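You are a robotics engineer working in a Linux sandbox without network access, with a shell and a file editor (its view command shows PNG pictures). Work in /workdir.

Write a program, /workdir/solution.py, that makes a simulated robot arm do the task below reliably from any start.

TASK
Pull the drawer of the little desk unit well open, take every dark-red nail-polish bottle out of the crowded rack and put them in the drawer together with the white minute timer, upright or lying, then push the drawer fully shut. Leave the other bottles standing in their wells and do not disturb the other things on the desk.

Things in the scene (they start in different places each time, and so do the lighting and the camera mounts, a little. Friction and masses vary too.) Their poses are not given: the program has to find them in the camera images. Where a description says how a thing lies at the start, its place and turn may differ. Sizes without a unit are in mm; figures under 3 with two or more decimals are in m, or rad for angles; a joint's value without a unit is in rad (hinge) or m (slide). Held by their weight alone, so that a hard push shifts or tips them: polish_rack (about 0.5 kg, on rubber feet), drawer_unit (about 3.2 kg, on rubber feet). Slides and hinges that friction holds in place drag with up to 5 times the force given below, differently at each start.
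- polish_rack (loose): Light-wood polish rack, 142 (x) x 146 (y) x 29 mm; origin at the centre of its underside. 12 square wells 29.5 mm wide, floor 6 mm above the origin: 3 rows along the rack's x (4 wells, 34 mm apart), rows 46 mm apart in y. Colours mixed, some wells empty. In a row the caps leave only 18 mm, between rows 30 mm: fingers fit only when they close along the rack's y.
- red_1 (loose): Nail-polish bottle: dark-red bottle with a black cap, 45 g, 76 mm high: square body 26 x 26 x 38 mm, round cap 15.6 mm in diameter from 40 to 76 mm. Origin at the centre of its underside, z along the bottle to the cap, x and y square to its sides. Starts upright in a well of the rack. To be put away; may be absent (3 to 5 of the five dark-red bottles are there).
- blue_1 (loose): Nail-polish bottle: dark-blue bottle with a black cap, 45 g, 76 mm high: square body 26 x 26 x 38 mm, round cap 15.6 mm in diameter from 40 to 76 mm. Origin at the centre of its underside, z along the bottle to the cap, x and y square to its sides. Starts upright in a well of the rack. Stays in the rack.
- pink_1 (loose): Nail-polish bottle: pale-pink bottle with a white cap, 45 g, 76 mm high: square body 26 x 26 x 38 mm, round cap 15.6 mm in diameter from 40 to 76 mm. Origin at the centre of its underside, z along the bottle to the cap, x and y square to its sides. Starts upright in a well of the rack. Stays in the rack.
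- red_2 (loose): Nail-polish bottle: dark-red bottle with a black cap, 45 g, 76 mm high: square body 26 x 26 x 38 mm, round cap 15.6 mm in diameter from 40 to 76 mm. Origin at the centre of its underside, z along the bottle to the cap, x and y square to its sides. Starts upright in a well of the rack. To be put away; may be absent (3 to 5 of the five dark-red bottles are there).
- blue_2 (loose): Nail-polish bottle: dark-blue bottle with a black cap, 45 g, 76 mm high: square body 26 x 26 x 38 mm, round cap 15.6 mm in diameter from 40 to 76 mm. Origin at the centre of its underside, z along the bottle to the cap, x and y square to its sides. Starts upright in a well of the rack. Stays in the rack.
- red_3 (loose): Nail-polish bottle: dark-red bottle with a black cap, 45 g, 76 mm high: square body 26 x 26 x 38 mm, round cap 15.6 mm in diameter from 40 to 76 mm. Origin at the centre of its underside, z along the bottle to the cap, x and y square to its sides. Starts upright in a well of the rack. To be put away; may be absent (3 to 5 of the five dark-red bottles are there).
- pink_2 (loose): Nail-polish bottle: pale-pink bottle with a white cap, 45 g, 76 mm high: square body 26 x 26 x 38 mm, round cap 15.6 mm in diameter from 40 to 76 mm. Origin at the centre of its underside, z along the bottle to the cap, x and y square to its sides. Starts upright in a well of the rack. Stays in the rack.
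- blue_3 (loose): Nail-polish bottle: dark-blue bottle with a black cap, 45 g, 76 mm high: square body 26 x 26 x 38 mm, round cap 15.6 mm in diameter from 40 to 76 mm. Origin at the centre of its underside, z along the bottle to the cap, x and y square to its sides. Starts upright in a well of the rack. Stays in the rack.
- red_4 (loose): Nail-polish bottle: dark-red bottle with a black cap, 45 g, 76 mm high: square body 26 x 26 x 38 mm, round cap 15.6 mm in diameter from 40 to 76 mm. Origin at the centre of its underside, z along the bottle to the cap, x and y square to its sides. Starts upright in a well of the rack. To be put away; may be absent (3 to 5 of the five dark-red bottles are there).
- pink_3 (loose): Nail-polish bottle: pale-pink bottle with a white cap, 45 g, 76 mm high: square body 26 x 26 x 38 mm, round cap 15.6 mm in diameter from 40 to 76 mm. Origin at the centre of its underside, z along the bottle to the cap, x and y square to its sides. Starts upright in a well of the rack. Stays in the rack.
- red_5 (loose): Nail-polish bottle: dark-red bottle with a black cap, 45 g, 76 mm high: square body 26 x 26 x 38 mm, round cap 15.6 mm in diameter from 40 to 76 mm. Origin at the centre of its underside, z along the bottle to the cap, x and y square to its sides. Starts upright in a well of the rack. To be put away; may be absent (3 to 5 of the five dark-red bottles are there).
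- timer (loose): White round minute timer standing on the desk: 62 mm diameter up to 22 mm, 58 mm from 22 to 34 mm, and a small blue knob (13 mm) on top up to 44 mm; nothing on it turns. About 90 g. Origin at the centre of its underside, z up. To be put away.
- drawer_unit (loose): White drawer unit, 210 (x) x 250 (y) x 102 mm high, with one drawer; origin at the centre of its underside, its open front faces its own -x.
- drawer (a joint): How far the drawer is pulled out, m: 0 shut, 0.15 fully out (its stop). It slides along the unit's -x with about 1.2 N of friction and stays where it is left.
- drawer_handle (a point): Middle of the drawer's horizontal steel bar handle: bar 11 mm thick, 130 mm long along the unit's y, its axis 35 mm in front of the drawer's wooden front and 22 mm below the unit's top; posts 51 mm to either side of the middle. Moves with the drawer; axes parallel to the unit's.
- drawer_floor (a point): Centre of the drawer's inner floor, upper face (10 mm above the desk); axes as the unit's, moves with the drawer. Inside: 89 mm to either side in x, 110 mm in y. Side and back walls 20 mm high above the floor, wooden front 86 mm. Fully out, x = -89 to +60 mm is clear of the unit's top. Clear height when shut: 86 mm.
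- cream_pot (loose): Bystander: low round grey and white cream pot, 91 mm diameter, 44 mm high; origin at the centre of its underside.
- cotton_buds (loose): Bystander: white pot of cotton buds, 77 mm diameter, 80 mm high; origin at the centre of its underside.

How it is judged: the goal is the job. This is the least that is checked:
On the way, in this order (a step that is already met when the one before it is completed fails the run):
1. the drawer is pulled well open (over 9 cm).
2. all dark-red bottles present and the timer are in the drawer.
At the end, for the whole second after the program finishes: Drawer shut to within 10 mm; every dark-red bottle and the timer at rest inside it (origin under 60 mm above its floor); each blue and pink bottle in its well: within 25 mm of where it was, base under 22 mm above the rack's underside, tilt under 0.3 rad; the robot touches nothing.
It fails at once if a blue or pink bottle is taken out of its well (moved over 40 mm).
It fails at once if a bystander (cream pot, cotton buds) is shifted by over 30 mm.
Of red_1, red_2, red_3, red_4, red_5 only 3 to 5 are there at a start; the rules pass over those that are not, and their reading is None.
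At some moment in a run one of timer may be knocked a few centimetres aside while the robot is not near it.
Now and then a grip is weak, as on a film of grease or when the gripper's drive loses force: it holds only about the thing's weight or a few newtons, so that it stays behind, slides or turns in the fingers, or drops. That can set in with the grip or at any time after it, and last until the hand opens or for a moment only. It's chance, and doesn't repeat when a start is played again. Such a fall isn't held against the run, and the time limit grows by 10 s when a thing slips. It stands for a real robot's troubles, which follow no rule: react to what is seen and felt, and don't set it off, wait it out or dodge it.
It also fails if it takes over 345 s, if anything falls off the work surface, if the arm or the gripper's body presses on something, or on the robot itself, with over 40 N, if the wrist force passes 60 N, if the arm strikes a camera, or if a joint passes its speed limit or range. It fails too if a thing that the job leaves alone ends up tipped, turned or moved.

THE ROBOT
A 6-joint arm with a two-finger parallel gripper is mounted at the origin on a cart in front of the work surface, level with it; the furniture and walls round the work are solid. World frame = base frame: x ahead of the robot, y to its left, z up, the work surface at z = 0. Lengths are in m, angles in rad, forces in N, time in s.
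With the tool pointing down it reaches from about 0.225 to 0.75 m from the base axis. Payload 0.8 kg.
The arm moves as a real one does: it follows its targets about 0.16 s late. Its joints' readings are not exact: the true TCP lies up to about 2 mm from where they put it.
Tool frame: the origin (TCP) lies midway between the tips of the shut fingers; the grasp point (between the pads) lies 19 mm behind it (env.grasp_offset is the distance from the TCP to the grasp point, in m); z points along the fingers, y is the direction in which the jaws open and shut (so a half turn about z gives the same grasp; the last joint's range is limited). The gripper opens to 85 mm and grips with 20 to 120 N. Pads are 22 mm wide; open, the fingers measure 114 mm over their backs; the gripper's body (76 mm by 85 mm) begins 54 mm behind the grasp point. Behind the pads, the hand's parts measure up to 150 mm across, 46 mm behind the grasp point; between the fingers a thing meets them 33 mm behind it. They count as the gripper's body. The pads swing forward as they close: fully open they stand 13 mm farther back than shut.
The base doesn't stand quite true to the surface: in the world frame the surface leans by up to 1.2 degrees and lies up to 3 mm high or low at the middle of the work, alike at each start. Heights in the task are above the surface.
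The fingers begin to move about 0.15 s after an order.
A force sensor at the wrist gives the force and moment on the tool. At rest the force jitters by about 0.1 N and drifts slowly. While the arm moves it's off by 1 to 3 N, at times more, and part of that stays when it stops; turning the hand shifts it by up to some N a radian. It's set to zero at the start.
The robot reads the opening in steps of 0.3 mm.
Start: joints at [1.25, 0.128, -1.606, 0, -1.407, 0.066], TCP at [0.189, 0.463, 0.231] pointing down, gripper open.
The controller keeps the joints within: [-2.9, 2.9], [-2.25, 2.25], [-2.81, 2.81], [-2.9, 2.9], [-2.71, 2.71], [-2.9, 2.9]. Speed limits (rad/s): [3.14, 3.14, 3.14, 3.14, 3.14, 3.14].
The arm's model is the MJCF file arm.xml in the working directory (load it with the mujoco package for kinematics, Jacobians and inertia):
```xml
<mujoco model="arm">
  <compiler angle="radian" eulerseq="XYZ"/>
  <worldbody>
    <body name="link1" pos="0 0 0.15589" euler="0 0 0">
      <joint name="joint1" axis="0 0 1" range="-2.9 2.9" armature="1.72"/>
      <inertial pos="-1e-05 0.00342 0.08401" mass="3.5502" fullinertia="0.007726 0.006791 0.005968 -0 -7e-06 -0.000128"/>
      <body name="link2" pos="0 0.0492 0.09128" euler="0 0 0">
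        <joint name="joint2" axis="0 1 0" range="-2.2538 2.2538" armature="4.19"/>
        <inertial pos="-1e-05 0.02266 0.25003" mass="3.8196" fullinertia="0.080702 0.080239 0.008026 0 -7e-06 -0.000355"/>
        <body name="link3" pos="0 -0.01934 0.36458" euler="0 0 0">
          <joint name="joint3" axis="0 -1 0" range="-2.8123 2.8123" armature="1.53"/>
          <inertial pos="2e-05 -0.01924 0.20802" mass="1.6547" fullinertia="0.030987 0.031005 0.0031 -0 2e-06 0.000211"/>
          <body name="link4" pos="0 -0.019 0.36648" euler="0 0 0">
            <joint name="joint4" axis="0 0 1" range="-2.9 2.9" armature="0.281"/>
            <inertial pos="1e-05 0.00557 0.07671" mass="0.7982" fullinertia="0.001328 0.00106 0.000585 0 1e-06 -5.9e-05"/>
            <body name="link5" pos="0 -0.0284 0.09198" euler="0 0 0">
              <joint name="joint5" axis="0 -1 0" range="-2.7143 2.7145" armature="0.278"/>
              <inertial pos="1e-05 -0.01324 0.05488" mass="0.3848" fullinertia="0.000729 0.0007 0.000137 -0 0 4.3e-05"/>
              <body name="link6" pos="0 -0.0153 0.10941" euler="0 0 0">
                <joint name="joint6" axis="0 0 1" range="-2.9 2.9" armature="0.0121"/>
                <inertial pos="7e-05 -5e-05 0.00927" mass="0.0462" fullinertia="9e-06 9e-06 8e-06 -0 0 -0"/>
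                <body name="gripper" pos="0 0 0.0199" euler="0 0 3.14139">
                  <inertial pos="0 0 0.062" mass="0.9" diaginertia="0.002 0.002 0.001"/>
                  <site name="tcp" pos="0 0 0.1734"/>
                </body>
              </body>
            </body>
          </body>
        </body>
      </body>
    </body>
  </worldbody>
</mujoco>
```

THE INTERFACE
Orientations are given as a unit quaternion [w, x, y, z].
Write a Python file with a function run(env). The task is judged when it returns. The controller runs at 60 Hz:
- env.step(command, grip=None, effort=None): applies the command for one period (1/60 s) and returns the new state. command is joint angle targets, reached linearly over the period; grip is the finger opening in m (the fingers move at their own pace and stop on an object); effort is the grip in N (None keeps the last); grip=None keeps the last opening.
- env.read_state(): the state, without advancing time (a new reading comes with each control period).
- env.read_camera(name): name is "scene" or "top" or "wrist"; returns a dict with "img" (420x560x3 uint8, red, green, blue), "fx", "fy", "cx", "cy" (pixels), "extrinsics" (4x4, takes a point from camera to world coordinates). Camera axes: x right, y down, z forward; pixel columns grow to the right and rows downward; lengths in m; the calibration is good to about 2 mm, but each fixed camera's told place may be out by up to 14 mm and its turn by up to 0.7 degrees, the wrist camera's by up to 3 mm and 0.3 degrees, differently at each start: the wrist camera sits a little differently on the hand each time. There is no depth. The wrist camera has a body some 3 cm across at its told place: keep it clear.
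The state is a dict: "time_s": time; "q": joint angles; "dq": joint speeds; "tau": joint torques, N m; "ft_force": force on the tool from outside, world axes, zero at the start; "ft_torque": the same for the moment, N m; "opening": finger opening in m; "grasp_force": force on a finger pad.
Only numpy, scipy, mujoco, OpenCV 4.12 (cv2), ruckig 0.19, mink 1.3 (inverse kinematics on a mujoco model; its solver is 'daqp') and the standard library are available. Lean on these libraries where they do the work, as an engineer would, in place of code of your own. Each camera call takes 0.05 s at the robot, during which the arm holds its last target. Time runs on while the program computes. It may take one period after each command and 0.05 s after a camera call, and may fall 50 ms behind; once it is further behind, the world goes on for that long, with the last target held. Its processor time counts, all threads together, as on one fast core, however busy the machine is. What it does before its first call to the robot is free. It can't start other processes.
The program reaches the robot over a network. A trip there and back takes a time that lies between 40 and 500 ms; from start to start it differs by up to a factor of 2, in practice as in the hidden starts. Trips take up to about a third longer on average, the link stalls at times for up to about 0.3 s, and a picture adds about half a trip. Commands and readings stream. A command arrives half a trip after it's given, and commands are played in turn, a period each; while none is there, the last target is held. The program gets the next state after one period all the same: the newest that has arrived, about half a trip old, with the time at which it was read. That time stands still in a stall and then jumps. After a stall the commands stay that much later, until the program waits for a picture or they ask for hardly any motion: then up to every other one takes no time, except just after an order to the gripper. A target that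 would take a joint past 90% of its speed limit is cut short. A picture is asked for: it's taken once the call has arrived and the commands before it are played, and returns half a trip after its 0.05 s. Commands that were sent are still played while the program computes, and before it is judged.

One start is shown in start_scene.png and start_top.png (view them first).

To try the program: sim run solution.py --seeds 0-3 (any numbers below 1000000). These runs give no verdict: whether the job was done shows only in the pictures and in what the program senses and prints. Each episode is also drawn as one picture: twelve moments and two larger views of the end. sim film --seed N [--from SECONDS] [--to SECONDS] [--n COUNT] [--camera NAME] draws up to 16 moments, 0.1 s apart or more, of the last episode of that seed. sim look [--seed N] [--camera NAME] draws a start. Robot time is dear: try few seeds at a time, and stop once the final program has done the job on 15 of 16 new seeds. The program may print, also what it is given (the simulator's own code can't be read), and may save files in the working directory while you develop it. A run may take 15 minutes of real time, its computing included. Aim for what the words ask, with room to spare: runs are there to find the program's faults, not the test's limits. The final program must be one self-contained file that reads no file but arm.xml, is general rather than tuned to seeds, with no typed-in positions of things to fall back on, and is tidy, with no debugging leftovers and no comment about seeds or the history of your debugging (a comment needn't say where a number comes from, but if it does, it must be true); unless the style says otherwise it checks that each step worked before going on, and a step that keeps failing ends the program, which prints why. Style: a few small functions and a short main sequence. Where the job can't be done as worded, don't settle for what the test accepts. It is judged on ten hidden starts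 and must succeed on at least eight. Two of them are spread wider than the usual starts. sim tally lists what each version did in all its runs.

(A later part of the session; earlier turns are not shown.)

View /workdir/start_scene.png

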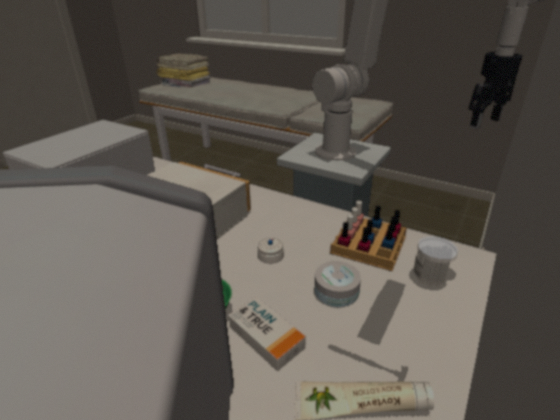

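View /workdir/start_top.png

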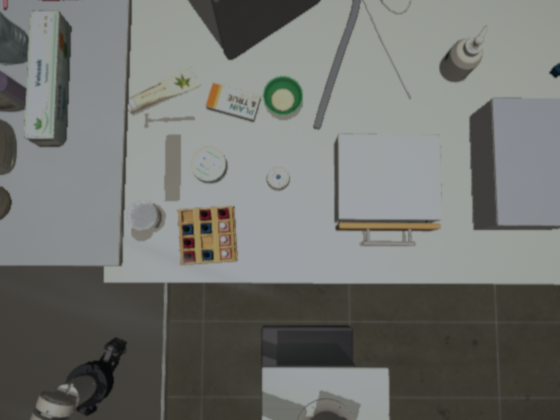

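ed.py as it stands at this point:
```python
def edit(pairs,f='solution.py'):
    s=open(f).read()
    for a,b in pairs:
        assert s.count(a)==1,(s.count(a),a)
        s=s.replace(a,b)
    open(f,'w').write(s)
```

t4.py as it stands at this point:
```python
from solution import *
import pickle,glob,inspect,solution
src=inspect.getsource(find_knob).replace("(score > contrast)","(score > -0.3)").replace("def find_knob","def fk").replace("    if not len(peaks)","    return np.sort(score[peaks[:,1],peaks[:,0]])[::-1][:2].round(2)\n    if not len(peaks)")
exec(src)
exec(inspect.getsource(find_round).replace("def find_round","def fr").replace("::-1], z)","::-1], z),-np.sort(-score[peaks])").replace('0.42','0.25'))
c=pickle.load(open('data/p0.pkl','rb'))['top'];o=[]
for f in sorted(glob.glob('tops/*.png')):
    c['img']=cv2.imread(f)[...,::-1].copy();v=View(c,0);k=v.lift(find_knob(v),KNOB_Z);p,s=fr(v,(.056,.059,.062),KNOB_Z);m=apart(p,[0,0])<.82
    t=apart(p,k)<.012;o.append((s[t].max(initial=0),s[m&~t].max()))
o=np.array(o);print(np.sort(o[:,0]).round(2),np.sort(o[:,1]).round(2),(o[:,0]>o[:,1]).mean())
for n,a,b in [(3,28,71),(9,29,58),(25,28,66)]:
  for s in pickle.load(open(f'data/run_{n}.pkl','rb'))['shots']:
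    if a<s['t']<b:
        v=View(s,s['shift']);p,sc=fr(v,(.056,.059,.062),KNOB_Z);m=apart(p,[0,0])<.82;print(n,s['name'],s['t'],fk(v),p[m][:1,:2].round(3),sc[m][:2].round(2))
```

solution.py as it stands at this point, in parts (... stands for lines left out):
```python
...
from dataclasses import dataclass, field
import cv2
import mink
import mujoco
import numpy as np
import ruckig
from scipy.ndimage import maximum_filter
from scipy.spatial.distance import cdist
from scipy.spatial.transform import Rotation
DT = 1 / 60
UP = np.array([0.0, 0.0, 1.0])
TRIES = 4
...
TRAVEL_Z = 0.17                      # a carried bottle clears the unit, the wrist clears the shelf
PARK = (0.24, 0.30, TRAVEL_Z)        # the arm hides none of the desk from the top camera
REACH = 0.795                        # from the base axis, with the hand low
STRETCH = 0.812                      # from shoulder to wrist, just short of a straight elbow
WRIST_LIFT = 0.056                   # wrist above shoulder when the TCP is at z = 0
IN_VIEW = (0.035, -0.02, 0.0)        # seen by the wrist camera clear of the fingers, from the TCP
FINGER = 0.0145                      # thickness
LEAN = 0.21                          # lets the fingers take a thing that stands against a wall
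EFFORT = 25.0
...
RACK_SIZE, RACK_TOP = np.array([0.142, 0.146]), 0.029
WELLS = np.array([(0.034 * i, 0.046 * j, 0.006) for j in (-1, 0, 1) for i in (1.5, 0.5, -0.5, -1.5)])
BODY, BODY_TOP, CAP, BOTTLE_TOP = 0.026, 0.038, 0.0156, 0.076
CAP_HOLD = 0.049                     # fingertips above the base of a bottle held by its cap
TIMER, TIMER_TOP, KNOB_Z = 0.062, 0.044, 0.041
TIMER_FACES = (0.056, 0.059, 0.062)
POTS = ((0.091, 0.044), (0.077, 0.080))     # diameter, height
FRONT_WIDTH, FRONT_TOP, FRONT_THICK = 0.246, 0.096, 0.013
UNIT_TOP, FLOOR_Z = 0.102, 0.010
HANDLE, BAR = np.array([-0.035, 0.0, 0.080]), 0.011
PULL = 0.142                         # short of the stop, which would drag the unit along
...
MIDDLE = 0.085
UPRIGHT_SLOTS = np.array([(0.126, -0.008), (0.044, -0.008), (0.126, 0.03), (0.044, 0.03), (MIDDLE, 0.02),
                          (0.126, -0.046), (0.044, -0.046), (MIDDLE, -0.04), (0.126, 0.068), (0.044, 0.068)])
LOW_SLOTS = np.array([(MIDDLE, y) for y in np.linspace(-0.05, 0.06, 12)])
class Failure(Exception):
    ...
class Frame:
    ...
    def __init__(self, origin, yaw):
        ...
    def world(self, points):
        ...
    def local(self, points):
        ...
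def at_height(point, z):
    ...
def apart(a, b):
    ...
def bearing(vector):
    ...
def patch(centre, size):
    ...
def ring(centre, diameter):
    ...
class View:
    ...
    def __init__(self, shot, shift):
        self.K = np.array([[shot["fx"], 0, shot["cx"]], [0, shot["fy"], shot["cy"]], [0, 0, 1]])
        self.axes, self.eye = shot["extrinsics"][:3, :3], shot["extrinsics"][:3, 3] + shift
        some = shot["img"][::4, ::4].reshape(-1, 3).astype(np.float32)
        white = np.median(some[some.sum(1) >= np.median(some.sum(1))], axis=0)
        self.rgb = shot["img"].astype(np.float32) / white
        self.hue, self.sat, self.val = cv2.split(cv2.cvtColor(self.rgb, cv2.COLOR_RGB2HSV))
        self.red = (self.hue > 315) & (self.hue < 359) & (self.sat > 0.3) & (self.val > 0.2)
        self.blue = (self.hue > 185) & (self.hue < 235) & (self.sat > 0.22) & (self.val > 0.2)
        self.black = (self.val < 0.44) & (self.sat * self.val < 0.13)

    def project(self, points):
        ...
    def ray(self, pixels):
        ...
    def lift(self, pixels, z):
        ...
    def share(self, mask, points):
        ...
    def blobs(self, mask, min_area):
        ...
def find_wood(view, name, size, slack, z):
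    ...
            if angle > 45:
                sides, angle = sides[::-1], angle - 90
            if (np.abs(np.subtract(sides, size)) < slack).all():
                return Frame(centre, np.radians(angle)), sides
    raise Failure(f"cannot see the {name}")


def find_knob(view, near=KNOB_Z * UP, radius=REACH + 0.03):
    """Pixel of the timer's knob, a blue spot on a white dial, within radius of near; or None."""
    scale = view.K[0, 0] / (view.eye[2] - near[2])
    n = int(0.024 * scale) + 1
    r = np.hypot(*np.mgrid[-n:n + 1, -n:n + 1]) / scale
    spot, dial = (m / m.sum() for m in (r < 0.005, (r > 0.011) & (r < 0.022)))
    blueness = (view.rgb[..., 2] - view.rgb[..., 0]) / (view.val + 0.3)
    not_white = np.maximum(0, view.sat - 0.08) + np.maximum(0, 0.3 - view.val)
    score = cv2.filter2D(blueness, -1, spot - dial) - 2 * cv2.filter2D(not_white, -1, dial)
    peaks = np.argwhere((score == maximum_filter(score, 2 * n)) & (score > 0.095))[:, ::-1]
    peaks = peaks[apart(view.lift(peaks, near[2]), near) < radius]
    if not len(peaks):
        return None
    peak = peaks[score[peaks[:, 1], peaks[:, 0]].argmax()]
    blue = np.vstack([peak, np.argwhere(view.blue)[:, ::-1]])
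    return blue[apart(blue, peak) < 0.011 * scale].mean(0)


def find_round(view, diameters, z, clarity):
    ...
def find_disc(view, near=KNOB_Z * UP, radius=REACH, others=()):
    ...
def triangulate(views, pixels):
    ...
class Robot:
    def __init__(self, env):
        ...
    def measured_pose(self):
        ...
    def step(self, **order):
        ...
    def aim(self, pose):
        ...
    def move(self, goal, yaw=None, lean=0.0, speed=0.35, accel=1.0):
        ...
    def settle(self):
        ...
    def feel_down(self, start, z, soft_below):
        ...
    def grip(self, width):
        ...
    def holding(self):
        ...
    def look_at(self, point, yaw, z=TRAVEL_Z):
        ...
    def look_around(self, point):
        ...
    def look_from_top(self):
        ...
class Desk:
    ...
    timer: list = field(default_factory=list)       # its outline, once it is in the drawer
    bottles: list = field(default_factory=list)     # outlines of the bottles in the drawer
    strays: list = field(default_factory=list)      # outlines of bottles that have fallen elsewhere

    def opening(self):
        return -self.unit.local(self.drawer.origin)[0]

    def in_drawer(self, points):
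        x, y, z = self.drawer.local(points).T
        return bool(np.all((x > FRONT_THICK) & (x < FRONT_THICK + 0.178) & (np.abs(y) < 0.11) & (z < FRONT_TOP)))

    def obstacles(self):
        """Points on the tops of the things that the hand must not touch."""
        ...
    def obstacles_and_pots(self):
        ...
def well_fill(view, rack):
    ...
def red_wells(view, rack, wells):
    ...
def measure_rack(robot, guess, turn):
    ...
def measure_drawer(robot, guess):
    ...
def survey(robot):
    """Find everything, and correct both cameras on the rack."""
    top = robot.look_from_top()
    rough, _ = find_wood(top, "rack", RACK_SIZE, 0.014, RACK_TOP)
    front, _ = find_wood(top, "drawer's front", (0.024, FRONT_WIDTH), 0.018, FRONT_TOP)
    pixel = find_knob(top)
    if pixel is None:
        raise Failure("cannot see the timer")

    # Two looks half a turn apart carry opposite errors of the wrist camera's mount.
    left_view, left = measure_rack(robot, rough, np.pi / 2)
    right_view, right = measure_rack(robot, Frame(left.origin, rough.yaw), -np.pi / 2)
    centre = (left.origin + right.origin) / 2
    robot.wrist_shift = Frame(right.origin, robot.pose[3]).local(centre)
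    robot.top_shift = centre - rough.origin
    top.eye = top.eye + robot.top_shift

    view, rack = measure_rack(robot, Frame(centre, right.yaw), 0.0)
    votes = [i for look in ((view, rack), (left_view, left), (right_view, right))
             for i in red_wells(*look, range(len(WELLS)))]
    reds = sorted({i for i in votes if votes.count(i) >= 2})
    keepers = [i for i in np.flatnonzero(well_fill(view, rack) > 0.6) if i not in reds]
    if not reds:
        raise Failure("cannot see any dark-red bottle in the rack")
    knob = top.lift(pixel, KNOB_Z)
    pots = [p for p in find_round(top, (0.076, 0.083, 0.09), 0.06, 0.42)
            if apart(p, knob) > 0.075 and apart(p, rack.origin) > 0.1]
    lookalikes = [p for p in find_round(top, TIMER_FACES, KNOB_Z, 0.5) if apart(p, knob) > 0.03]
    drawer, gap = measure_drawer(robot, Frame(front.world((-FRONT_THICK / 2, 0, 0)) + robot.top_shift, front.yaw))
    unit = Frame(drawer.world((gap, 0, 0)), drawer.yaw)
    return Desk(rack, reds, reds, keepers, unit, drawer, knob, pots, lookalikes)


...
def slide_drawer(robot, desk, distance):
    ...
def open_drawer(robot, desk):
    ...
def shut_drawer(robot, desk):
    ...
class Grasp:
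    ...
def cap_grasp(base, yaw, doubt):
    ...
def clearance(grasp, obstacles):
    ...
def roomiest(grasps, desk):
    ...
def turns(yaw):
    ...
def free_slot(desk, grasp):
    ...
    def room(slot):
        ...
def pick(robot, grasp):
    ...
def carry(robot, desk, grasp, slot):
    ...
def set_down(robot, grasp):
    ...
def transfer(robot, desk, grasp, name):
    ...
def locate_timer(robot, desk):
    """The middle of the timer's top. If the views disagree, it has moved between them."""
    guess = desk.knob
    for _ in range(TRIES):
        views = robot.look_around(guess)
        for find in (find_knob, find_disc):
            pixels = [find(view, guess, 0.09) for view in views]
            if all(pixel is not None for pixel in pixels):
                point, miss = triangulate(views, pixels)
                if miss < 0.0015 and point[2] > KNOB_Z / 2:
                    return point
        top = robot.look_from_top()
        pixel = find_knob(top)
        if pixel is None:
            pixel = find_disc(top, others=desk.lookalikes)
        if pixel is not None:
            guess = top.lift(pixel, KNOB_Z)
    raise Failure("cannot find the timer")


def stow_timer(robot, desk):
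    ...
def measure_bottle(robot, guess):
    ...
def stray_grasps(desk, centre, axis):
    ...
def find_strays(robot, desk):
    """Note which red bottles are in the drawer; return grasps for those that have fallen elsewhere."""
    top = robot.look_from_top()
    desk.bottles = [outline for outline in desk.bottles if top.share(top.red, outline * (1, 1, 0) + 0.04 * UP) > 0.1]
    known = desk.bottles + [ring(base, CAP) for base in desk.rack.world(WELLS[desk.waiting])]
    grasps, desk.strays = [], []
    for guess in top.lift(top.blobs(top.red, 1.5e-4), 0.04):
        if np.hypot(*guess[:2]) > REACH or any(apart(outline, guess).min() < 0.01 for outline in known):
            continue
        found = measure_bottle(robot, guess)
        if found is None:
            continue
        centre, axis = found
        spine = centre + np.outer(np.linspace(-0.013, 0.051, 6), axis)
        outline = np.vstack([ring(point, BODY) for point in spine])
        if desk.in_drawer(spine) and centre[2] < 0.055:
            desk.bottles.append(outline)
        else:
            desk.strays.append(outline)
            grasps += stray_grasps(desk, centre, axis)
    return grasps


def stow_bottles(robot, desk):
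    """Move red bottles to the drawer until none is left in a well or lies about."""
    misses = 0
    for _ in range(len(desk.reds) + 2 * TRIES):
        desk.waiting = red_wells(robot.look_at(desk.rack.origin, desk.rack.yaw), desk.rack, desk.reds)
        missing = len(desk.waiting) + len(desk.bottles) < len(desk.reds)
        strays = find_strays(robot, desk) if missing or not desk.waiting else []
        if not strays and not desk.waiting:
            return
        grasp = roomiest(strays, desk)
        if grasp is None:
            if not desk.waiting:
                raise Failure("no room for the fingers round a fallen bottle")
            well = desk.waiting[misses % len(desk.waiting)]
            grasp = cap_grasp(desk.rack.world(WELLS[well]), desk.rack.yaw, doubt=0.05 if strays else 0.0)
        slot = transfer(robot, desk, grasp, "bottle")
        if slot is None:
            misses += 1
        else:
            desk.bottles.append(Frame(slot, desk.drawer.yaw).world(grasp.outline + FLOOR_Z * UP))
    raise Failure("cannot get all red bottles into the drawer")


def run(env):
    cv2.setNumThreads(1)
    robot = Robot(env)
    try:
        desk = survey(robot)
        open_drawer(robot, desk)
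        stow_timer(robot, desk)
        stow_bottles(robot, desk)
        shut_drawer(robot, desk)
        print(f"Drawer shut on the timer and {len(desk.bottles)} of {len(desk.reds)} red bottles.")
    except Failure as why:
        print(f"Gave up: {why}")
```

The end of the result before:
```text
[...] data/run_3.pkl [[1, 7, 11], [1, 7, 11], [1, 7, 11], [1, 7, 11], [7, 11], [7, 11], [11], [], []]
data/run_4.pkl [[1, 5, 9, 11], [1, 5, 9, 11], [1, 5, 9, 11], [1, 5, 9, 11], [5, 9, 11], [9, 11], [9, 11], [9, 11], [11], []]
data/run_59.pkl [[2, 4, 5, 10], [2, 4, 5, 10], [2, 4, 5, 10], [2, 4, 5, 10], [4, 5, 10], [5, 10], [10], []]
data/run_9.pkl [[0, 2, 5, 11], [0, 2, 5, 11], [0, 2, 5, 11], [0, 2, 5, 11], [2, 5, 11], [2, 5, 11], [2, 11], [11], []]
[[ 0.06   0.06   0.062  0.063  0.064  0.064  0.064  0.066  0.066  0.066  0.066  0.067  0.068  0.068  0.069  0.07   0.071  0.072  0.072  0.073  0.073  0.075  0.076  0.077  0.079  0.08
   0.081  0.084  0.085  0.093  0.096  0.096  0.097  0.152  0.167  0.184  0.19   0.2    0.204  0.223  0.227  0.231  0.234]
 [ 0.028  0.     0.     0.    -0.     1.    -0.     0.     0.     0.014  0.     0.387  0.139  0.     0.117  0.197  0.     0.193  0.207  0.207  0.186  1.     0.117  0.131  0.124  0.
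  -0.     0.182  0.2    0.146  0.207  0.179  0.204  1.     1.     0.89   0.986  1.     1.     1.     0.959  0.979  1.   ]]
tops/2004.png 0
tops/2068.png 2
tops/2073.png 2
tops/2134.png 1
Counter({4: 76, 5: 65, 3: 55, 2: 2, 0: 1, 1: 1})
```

```bash
cd /workdir; cat > t8.py <<'E'
from solution import *
import pickle,glob,collections
c=pickle.load(open('data/p0.pkl','rb'))['top'];R=collections.defaultdict(list)
for f in sorted(glob.glob('tops/*.png')):
    c['img']=cv2.imread(f)[...,::-1].copy();v=View(c,0);h=(v.hue+60)%360-60;g=v.rgb[...,1]
    for k,m in dict(a=v.red,b=(h>-45)&(h<2)&(v.sat>.25)&(g<.5)&(v.val>.2),c=(h>-45)&(h<6)&(v.sat>.25)&(g<.45)&(v.val>.2),d=(h>-45)&(h<-1)&(v.sat>.2)&(v.val>.2)&(g<.55),e=(h>-45)&(h<4)&(v.sat>.22)&(g<.48)&(v.val>.2)).items():
        p=v.lift(v.blobs(m,1.5e-4),.04);n=int((apart(p,[0,0])<REACH).sum())
        if k=='a':n0=n
        if n!=n0 or n<3:R[k].append((f[5:-4],n0,n))
    if n0<3:
        r,_=find_wood(v,'',RACK_SIZE,.014,RACK_TOP);o=[]
        for b in r.world(WELLS):
            p=np.rint(v.project(ring(b+BODY_TOP*UP,.021))).astype(int);o.append([np.median(x[p[:,1],p[:,0]]) for x in (h,v.sat,v.val)])
        o=np.array(o);print(f,o[o[:,0]<22].round(2).tolist().__repr__()[:0],o[o[:,0]<22].round(2).T)
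for k in R:print(k,R[k])
E
python3 t8.py
```

```text
tops/2004.png  [[-0.54  8.81 -6.01 -2.77  6.49  7.15]
 [ 0.3   0.23  0.26  0.24  0.22  0.22]
 [ 0.54  0.74  0.46  0.44  0.62  0.63]]
tops/2068.png  [[-2.65  0.11  8.62  7.18 -2.53  7.73 -3.42 -5.38]
 [ 0.34  0.26  0.2   0.25  0.29  0.23  0.28  0.35]
 [ 0.63  0.66  0.9   0.86  0.66  0.89  0.63  0.6 ]]
tops/2073.png  [[-1.91 11.1  10.64 -1.95 -3.19 -3.12 11.09]
 [ 0.32  0.28  0.27  0.34  0.35  0.32  0.27]
 [ 0.62  0.92  0.89  0.59  0.62  0.58  0.89]]
tops/2134.png  [[ 7.55  7.02 -4.98 -4.72 -4.45  7.25]
 [ 0.23  0.24  0.36  0.31  0.31  0.24]
 [ 0.77  0.83  0.53  0.55  0.54  0.8 ]]
a [('2004', 0, 0), ('2068', 2, 2), ('2073', 2, 2), ('2134', 1, 1)]
b [('2004', 0, 2), ('2068', 2, 4), ('2073', 2, 4), ('2134', 1, 3)]
c [('2004', 0, 3), ('2009', 3, 5), ('2066', 3, 5), ('2068', 2, 2), ('2073', 2, 4), ('2098', 3, 4), ('2134', 1, 3), ('2137', 5, 7), ('40', 4, 5)]
d [('2004', 0, 3), ('2068', 2, 5), ('2073', 2, 4), ('2134', 1, 2)]
e [('2004', 0, 3), ('2068', 2, 4), ('2073', 2, 4), ('2134', 1, 3), ('40', 4, 5)]
```

```bash
cd /workdir; python3 - <<'E'
from ed import edit
edit([("(self.hue > 315) & (self.hue < 359) & (self.sat > 0.3) & (self.val > 0.2)","((self.hue > 315) | (self.hue < 3)) & (self.sat * self.val > 0.09) & (self.rgb[..., 1] < 0.5)"),
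("radius=REACH + 0.03):","radius=REACH + 0.03, contrast=0.11):"),("score > 0.095","score > contrast"),
("    pixel = find_knob(top)\n    if pixel is None:\n        raise","    pixel = find_knob(top, contrast=0.05)\n    if pixel is None:\n        raise"),
("""    known = desk.bottles + [ring(base, CAP) for base in desk.rack.world(WELLS[desk.waiting])]
""","""    standing = desk.waiting if desk.missing() else desk.waiting + desk.keepers
    known = desk.bottles + [ring(base, CAP) for base in desk.rack.world(WELLS[standing])]
"""),
("    def in_drawer(self",'''    def missing(self):
        """How many red bottles are neither in their wells nor known to be in the drawer."""
        return max(0, len(self.reds) - len(self.waiting) - len(self.bottles))

    def in_drawer(self'''),
("        missing = len(desk.waiting) + len(desk.bottles) < len(desk.reds)\n",""),("if missing or not","if desk.missing() or not"),
("""        print(f"Drawer shut on the timer and {len(desk.bottles)} of {len(desk.reds)} red bottles.")
""","""        if desk.missing():
            raise Failure(f"the drawer is shut, but {desk.missing()} red bottle(s) could not be found")
        print(f"Done: drawer shut on the timer and all {len(desk.reds)} red bottles.")
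"""),
])
E
python3 t8.py | grep '^[ae] '; cat solution.py | sed -n '255,640p'; awk 'length>120' solution.py; wc -l solution.py
```

```text
e [('2068', 5, 4), ('40', 4, 5)]
        """Wait until the readings show the arm at rest on its target."""
        calm = 0
        for _ in range(120):
            self.step()
            there = np.abs(self.state["q"] - self.target.q).max() < 0.006
            calm = calm + 1 if there and np.abs(self.state["dq"]).max() < 0.015 else 0
            if calm == 5:
                return

    def feel_down(self, start, z, soft_below):
        """Lower the hand to z or until it meets something; return the height reached.

        From start down the target leads the reading by a few millimetres at most, which
        bounds the force however late the readings are.
        """
        self.settle()
        free = self.state["ft_force"][2]
        self.move(at_height(self.pose, start), speed=0.12, accel=0.4)
        self.settle()
        for _ in range(20 * 60):
            height = self.measured_pose()[2]
            if self.state["ft_force"][2] - free > 4.0 or height < z + 0.0005:
                break
            lead = 0.0015 if height < soft_below else 0.0035
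            self.aim(self.pose - [0, 0, np.clip(self.pose[2] - max(z, height - lead), 0, 0.01 * DT), 0, 0])
        self.move(at_height(self.pose, height))
        return height

    def grip(self, width):
        """Move the fingers to this width, or onto a thing."""
        closing = width < self.state["opening"]
        self.step(grip=width, effort=EFFORT)
        for _ in range(120):
            self.step()
            if abs(self.state["opening"] - width) < 0.001 or (closing and self.state["grasp_force"] > 0.8 * EFFORT):
                return

    def holding(self):
        return self.state["opening"] > CAP / 2

    def look_at(self, point, yaw, z=TRAVEL_Z):
        hand = Frame(point, yaw)
        self.move(at_height(hand.world(np.negative(IN_VIEW)), z), yaw)
        self.settle()
        return View(self.env.read_camera("wrist"), hand.axes @ self.wrist_shift)

    def look_around(self, point):
        """Wrist views of a point from its left, its right and straight above."""
        hand = Frame(point, bearing(point))
        return [self.look_at(hand.world((0, y, 0)), hand.yaw) for y in (0.05, -0.05, 0.0)]

    def look_from_top(self):
        self.move(PARK, 0.0)
        self.settle()
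        return View(self.env.read_camera("top"), self.top_shift)


# ---------------------------------------------------------------- the desk

@dataclass
class Desk:
    """What is known of the things on the desk."""
    rack: Frame
    reds: list                  # wells that held dark-red bottles at the start
    waiting: list               # those that still do
    keepers: list               # wells of the bottles that stay
    unit: Frame                 # middle of the outer face of the drawer's front, when shut
    drawer: Frame               # the same, where it is now
    knob: np.ndarray            # where the timer's knob was last seen
    pots: list                  # centres of round outlines: pots, or only their shadows
    lookalikes: list            # centres of round outlines of the timer's size that are not the timer
    timer: list = field(default_factory=list)       # its outline, once it is in the drawer
    bottles: list = field(default_factory=list)     # outlines of the bottles in the drawer
    strays: list = field(default_factory=list)      # outlines of bottles that have fallen elsewhere

    def opening(self):
        return -self.unit.local(self.drawer.origin)[0]

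    def missing(self):
        """How many red bottles are neither in their wells nor known to be in the drawer."""
        return max(0, len(self.reds) - len(self.waiting) - len(self.bottles))

    def in_drawer(self, points):
        x, y, z = self.drawer.local(points).T
        return bool(np.all((x > FRONT_THICK) & (x < FRONT_THICK + 0.178) & (np.abs(y) < 0.11) & (z < FRONT_TOP)))

    def obstacles(self):
        """Points on the tops of the things that the hand must not touch."""
        parts = [self.rack.world(patch(RACK_TOP * UP, RACK_SIZE)),
                 self.unit.world(patch((0.11, 0, UNIT_TOP), (0.196, 0.25))),
                 self.drawer.world(patch((0.1, 0, 0.03), (0.18, 0.23))),
                 self.drawer.world(patch((FRONT_THICK / 2, 0, FRONT_TOP), (FRONT_THICK, FRONT_WIDTH))),
                 self.drawer.world(patch(HANDLE, (BAR, 0.13)))]
        for base in self.rack.world(WELLS[self.keepers + self.waiting]):
            parts += [ring(base + BODY_TOP * UP, BODY), ring(base + BOTTLE_TOP * UP, CAP)]
        return np.vstack(parts + self.timer + self.bottles)

    def obstacles_and_pots(self):
        return np.vstack([self.obstacles()] + [ring(at_height(pot, top), size)
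                                               for pot in self.pots for size, top in POTS])


def well_fill(view, rack):
    """For each well, how much of it is covered by something that is not wood."""
    covered = (view.hue < 18) | (view.hue > 65) | (view.sat < 0.15)
    return view.share(covered, np.array([ring(base + BODY_TOP * UP, 0.02) for base in rack.world(WELLS)]))


def red_wells(view, rack, wells):
    """Those of the wells that hold a reddish bottle with a black cap (pink ones have white caps)."""
    reddish = ((view.hue > 315) | (view.hue < 16)) & (view.sat > 0.2)
    bases = rack.world(WELLS)
    return [i for i in wells
            if view.share(reddish, ring(bases[i] + BODY_TOP * UP, 0.021)) > 0.4
            and view.share(view.black, ring(bases[i] + BOTTLE_TOP * UP, CAP / 2)) > 0.5]


def measure_rack(robot, guess, turn):
    """Look at the rack with the hand turned from its axis; return the view and the rack's frame."""
    view = robot.look_at(guess.origin, guess.yaw + turn, z=0.18)
    rack, _ = find_wood(view, "rack", RACK_SIZE, 0.007, RACK_TOP)
    crosswise = Frame(rack.origin, rack.yaw - np.copysign(np.pi / 2, rack.yaw))
    return view, max(rack, crosswise, key=lambda frame: well_fill(view, frame).sum())


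def measure_drawer(robot, guess):
    """The drawer's frame, and the gap behind its front (true only up to 25 mm).

    Seen from behind, the wood reaches from the front's outer edge to the unit's lighter top.
    """
    view = robot.look_at(guess.world((0.07, 0, 0)), guess.yaw, z=0.23)
    wood, (depth, _) = find_wood(view, "drawer's front", (0.028, FRONT_WIDTH), (0.021, 0.012), FRONT_TOP)
    drawer = Frame(wood.world((-depth / 2, 0, 0)), wood.yaw)
    x, y = np.meshgrid(np.arange(0.008, 0.05, 0.0005), np.linspace(-0.1, 0.1, 60))
    pixels = view.project(drawer.world(np.dstack([x, y, np.full_like(x, UNIT_TOP)])))
    light = cv2.remap(view.rgb[..., 2], pixels.astype(np.float32), None, cv2.INTER_LINEAR)
    rise = np.gradient(np.log(light + 0.2).mean(0))
    return drawer, x[0, rise.argmax()] - FRONT_THICK


def survey(robot):
    """Find everything, and correct both cameras on the rack."""
    top = robot.look_from_top()
    rough, _ = find_wood(top, "rack", RACK_SIZE, 0.014, RACK_TOP)
    front, _ = find_wood(top, "drawer's front", (0.024, FRONT_WIDTH), 0.018, FRONT_TOP)
    pixel = find_knob(top, contrast=0.05)
    if pixel is None:
        raise Failure("cannot see the timer")

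    # Two looks half a turn apart carry opposite errors of the wrist camera's mount.
    left_view, left = measure_rack(robot, rough, np.pi / 2)
    right_view, right = measure_rack(robot, Frame(left.origin, rough.yaw), -np.pi / 2)
    centre = (left.origin + right.origin) / 2
    robot.wrist_shift = Frame(right.origin, robot.pose[3]).local(centre)
    robot.top_shift = centre - rough.origin
    top.eye = top.eye + robot.top_shift

    view, rack = measure_rack(robot, Frame(centre, right.yaw), 0.0)
    votes = [i for look in ((view, rack), (left_view, left), (right_view, right))
             for i in red_wells(*look, range(len(WELLS)))]
    reds = sorted({i for i in votes if votes.count(i) >= 2})
    keepers = [i for i in np.flatnonzero(well_fill(view, rack) > 0.6) if i not in reds]
    if not reds:
        raise Failure("cannot see any dark-red bottle in the rack")
    knob = top.lift(pixel, KNOB_Z)
    pots = [p for p in find_round(top, (0.076, 0.083, 0.09), 0.06, 0.42)
            if apart(p, knob) > 0.075 and apart(p, rack.origin) > 0.1]
    lookalikes = [p for p in find_round(top, TIMER_FACES, KNOB_Z, 0.5) if apart(p, knob) > 0.03]
    drawer, gap = measure_drawer(robot, Frame(front.world((-FRONT_THICK / 2, 0, 0)) + robot.top_shift, front.yaw))
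    unit = Frame(drawer.world((gap, 0, 0)), drawer.yaw)
    return Desk(rack, reds, reds, keepers, unit, drawer, knob, pots, lookalikes)


# ---------------------------------------------------------------- the drawer

def slide_drawer(robot, desk, distance):
    """Slide the drawer inwards (outwards if negative) and measure it again; return its gap.

    The fingers cage the bar with a little play, so that they cannot lift or twist the unit.
    """
    play, drawer = 0.002, desk.drawer
    tips = HANDLE - 0.014 * UP
    robot.step(grip=0.027)
    robot.move(at_height(drawer.world(tips), 0.14), drawer.yaw + np.pi / 2)
    robot.move(drawer.world(tips), speed=0.1)
    robot.grip(BAR + 2 * play)
    robot.move(drawer.world(tips + (distance + np.copysign(play, distance), 0, 0)), speed=0.07, accel=0.08)
    robot.settle()
    robot.move(drawer.world(tips + (distance, 0, 0)))
    robot.grip(0.024)
    robot.move(at_height(robot.pose, 0.14))
    desk.drawer, gap = measure_drawer(robot, Frame(drawer.world((distance, 0, 0)), drawer.yaw))
    return gap


def open_drawer(robot, desk):
    for _ in range(TRIES):
        slide_drawer(robot, desk, desk.opening() - PULL)
        if desk.opening() > PULL - 0.007:
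            return
    raise Failure(f"the drawer opens only {desk.opening():.3f} m")


def shut_drawer(robot, desk):
    gap = desk.opening()
    for _ in range(TRIES):
        before, gap = gap, slide_drawer(robot, desk, gap + 0.001)
        if gap < 0.0025:
            return
        if gap > before - 0.001:
            break
    raise Failure(f"the drawer stays {gap:.3f} m open")


# ---------------------------------------------------------------- pick and place

@dataclass
class Grasp:
    tips: np.ndarray            # where the TCP goes
    yaw: float
    width: float                # of the thing between the pads
    spare: float                # how much wider the fingers come down
    below: float                # how far the thing reaches below the TCP
    outline: np.ndarray         # of the thing's top, from the point under the TCP, in the hand's axes
    doubt: float = 0.0          # the last stretch of the way down, on which the fingers feel their way
    lean: float = 0.0


def cap_grasp(base, yaw, doubt):
    return Grasp(base + CAP_HOLD * UP, yaw, CAP, 0.014, CAP_HOLD, patch(BOTTLE_TOP * UP, (BODY, BODY)), doubt)


def clearance(grasp, obstacles):
    """Sideways room between the hand and the obstacles; negative if they overlap."""
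    points = Frame(grasp.tips, grasp.yaw).local(obstacles)
    jaws = (grasp.width + grasp.spare) / 2 + FINGER
    room = 0.018
    for half_size, rise in (((0.012, jaws), 0.0), ((0.02, min(jaws + 0.025, 0.075)), 0.038),
                            ((0.02, min(0.06 + 0.27 * jaws, 0.075)), 0.058), ((0.04, 0.045), 0.07)):
        lowest = grasp.tips[2] + rise - grasp.lean * half_size[0]
        beside = points[points[:, 2] > lowest, :2] + (grasp.lean * rise, 0)
        room = (np.abs(beside) - half_size).max(1).min(initial=room)
    return room


def roomiest(grasps, desk):
    """The grasp with the most room round the hand, the first among equals; None if none fits."""
    sure, likely = desk.obstacles(), desk.obstacles_and_pots()
    possible = [grasp for grasp in grasps if clearance(grasp, sure) > -0.003]
    return max(possible, key=lambda grasp: clearance(grasp, likely), default=None)


def turns(yaw):
    """Turns of the jaws to either side, the nearest to yaw first."""
    return yaw + np.radians(sorted(range(-100, 101, 10), key=abs))


def free_slot(desk, grasp):
    """Where in the drawer the grasped thing has room."""
    upright = grasp.below == CAP_HOLD
    slots = desk.drawer.world(np.insert(UPRIGHT_SLOTS if upright else LOW_SLOTS, 2, FLOOR_Z, axis=1))
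    fingers = patch(np.zeros(3), (0.022, grasp.width + 0.01 + 2 * FINGER))
    needed = grasp.outline if upright else np.vstack([grasp.outline, fingers])
    taken = desk.timer + desk.bottles + desk.strays

    def room(slot):
        area = Frame(slot, desk.drawer.yaw).world(needed)
        return min([0.01] + [cdist(area[:, :2], other[:, :2]).min() for other in taken])

    return max(slots, key=room)


def pick(robot, grasp):
    """Close the fingers on a thing; tell whether they hold it firmly."""
    opening = grasp.width + grasp.spare
    robot.step(grip=opening)
    robot.move(at_height(grasp.tips, max(TRAVEL_Z, grasp.tips[2] + 0.045)), grasp.yaw, grasp.lean)
    z = grasp.tips[2]
    if grasp.doubt:
        z = robot.feel_down(z + grasp.doubt, z, soft_below=0.008) + 0.001
        if z > grasp.tips[2] + 0.012:
            return False
    robot.move(at_height(grasp.tips, z), speed=0.12, accel=0.4)
    robot.settle()
    robot.grip(0.0)
    if robot.holding() and robot.state["grasp_force"] > EFFORT / 2:
        return True
    robot.grip(opening)
    return False


def carry(robot, desk, grasp, slot):
    """Bring the held thing over the slot; tell whether it is still in the hand.

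    It goes no higher than needed, and round the unit's corner to the drawer's low side wall.
    """
    obstacles = desk.obstacles_and_pots()
    side = np.clip(desk.drawer.local(grasp.tips)[1], -0.185, 0.185)
    stops = [desk.drawer.world((MIDDLE, side, 0))] if abs(side) > 0.13 else []
    for stop in stops + [slot]:
        off_path = cdist(obstacles[:, :2], np.linspace(robot.pose[:2], stop[:2], 30)).min(1)
        z = max(obstacles[off_path < 0.048, 2].max(initial=RACK_TOP) + 0.02 + grasp.below,
                obstacles[off_path < 0.095, 2].max(initial=0.0) - 0.03)
        if robot.holding():
            robot.move(at_height(robot.pose, z), speed=0.15, accel=0.5)
        if robot.holding():
            robot.move(at_height(stop, z), desk.drawer.yaw, grasp.lean, speed=0.25, accel=0.7)
    robot.settle()
    return robot.holding()


def set_down(robot, grasp):
    """Lower the held thing to the drawer's floor and let go; tell whether it was held till then."""
    rest = FLOOR_Z + grasp.below
    top = FLOOR_Z + grasp.outline[:, 2].max()       # it may have slid down in the fingers, or out of them
    robot.feel_down(top + 0.004, max(rest - 0.008, FLOOR_Z), soft_below=rest + 0.009)
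    held = robot.holding()
    robot.grip(robot.state["opening"] + 0.01)
    return held


def transfer(robot, desk, grasp, name):
    """Take a thing to the drawer; return where it was set down, or None."""
    slot = free_slot(desk, grasp)
    done = pick(robot, grasp) and carry(robot, desk, grasp, slot) and set_down(robot, grasp)
    if not done:
        print(f"{robot.state['time_s']:.0f} s: missed or lost the {name}")
    robot.move(at_height(robot.pose, max(TRAVEL_Z, robot.pose[2])))
    return slot if done else None


# ---------------------------------------------------------------- the timer

def locate_timer(robot, desk):
    """The middle of the timer's top. If the views disagree, it has moved between them."""
    guess = desk.knob
    for _ in range(TRIES):
        views = robot.look_around(guess)
        for find in (find_knob, find_disc):
            pixels = [find(view, guess, 0.09) for view in views]
            if all(pixel is not None for pixel in pixels):
                point, miss = triangulate(views, pixels)
                if miss < 0.0015 and point[2] > KNOB_Z / 2:
                    return point
        top = robot.look_from_top()
        pixel = find_knob(top)
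        if pixel is None:
            pixel = find_disc(top, others=desk.lookalikes)
        if pixel is not None:
            guess = top.lift(pixel, KNOB_Z)
    raise Failure("cannot find the timer")


def stow_timer(robot, desk):
    outline = np.vstack([ring(TIMER_TOP * UP, TIMER * k / 4) for k in range(1, 5)])
    for attempt in range(TRIES + 1):
        desk.knob = locate_timer(robot, desk)
        base = at_height(desk.knob, max(desk.knob[2] - KNOB_Z, 0.0))
        if desk.in_drawer(ring(desk.knob, 0.02)):
            desk.timer = [base + outline]
            return
        if attempt == TRIES:
            raise Failure("cannot get the timer into the drawer")
        doubt = TIMER if attempt else 0.03          # after a fall it may stand on its rim
        grasps = [Grasp(base + 0.006 * UP, yaw, TIMER, spare, 0.006, outline, doubt, lean)
                  for spare in (0.02, 0.012) for lean in (0.0, LEAN) for yaw in turns(desk.drawer.yaw)]
        grasp = roomiest(grasps, desk)
        if grasp is None:
            raise Failure("no room for the fingers round the timer")
        slot = transfer(robot, desk, grasp, "timer")
        if slot is not None:
            desk.knob = slot + KNOB_Z * UP


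# ---------------------------------------------------------------- the bottles

def measure_bottle(robot, guess):
    """Centre of the body and direction of the cap of a red bottle in any position; or None."""
    views = robot.look_around(guess)
    blobs = [view.blobs(view.red, 2e-4) for view in views]
    if not all(len(b) for b in blobs):
        return None
    centre, _ = triangulate(views, [b[apart(v.lift(b, guess[2]), guess).argmin()] for v, b in zip(views, blobs)])
    tilt, turn = np.radians(np.mgrid[0:101:10, 0:360:3]).reshape(2, -1)
    poses = Rotation.from_euler("yz", np.c_[tilt, turn]).as_matrix()
    cap = np.vstack([ring(z * UP, CAP)[::3] for z in np.linspace(0.026, 0.055, 6)])
721 solution.py
```

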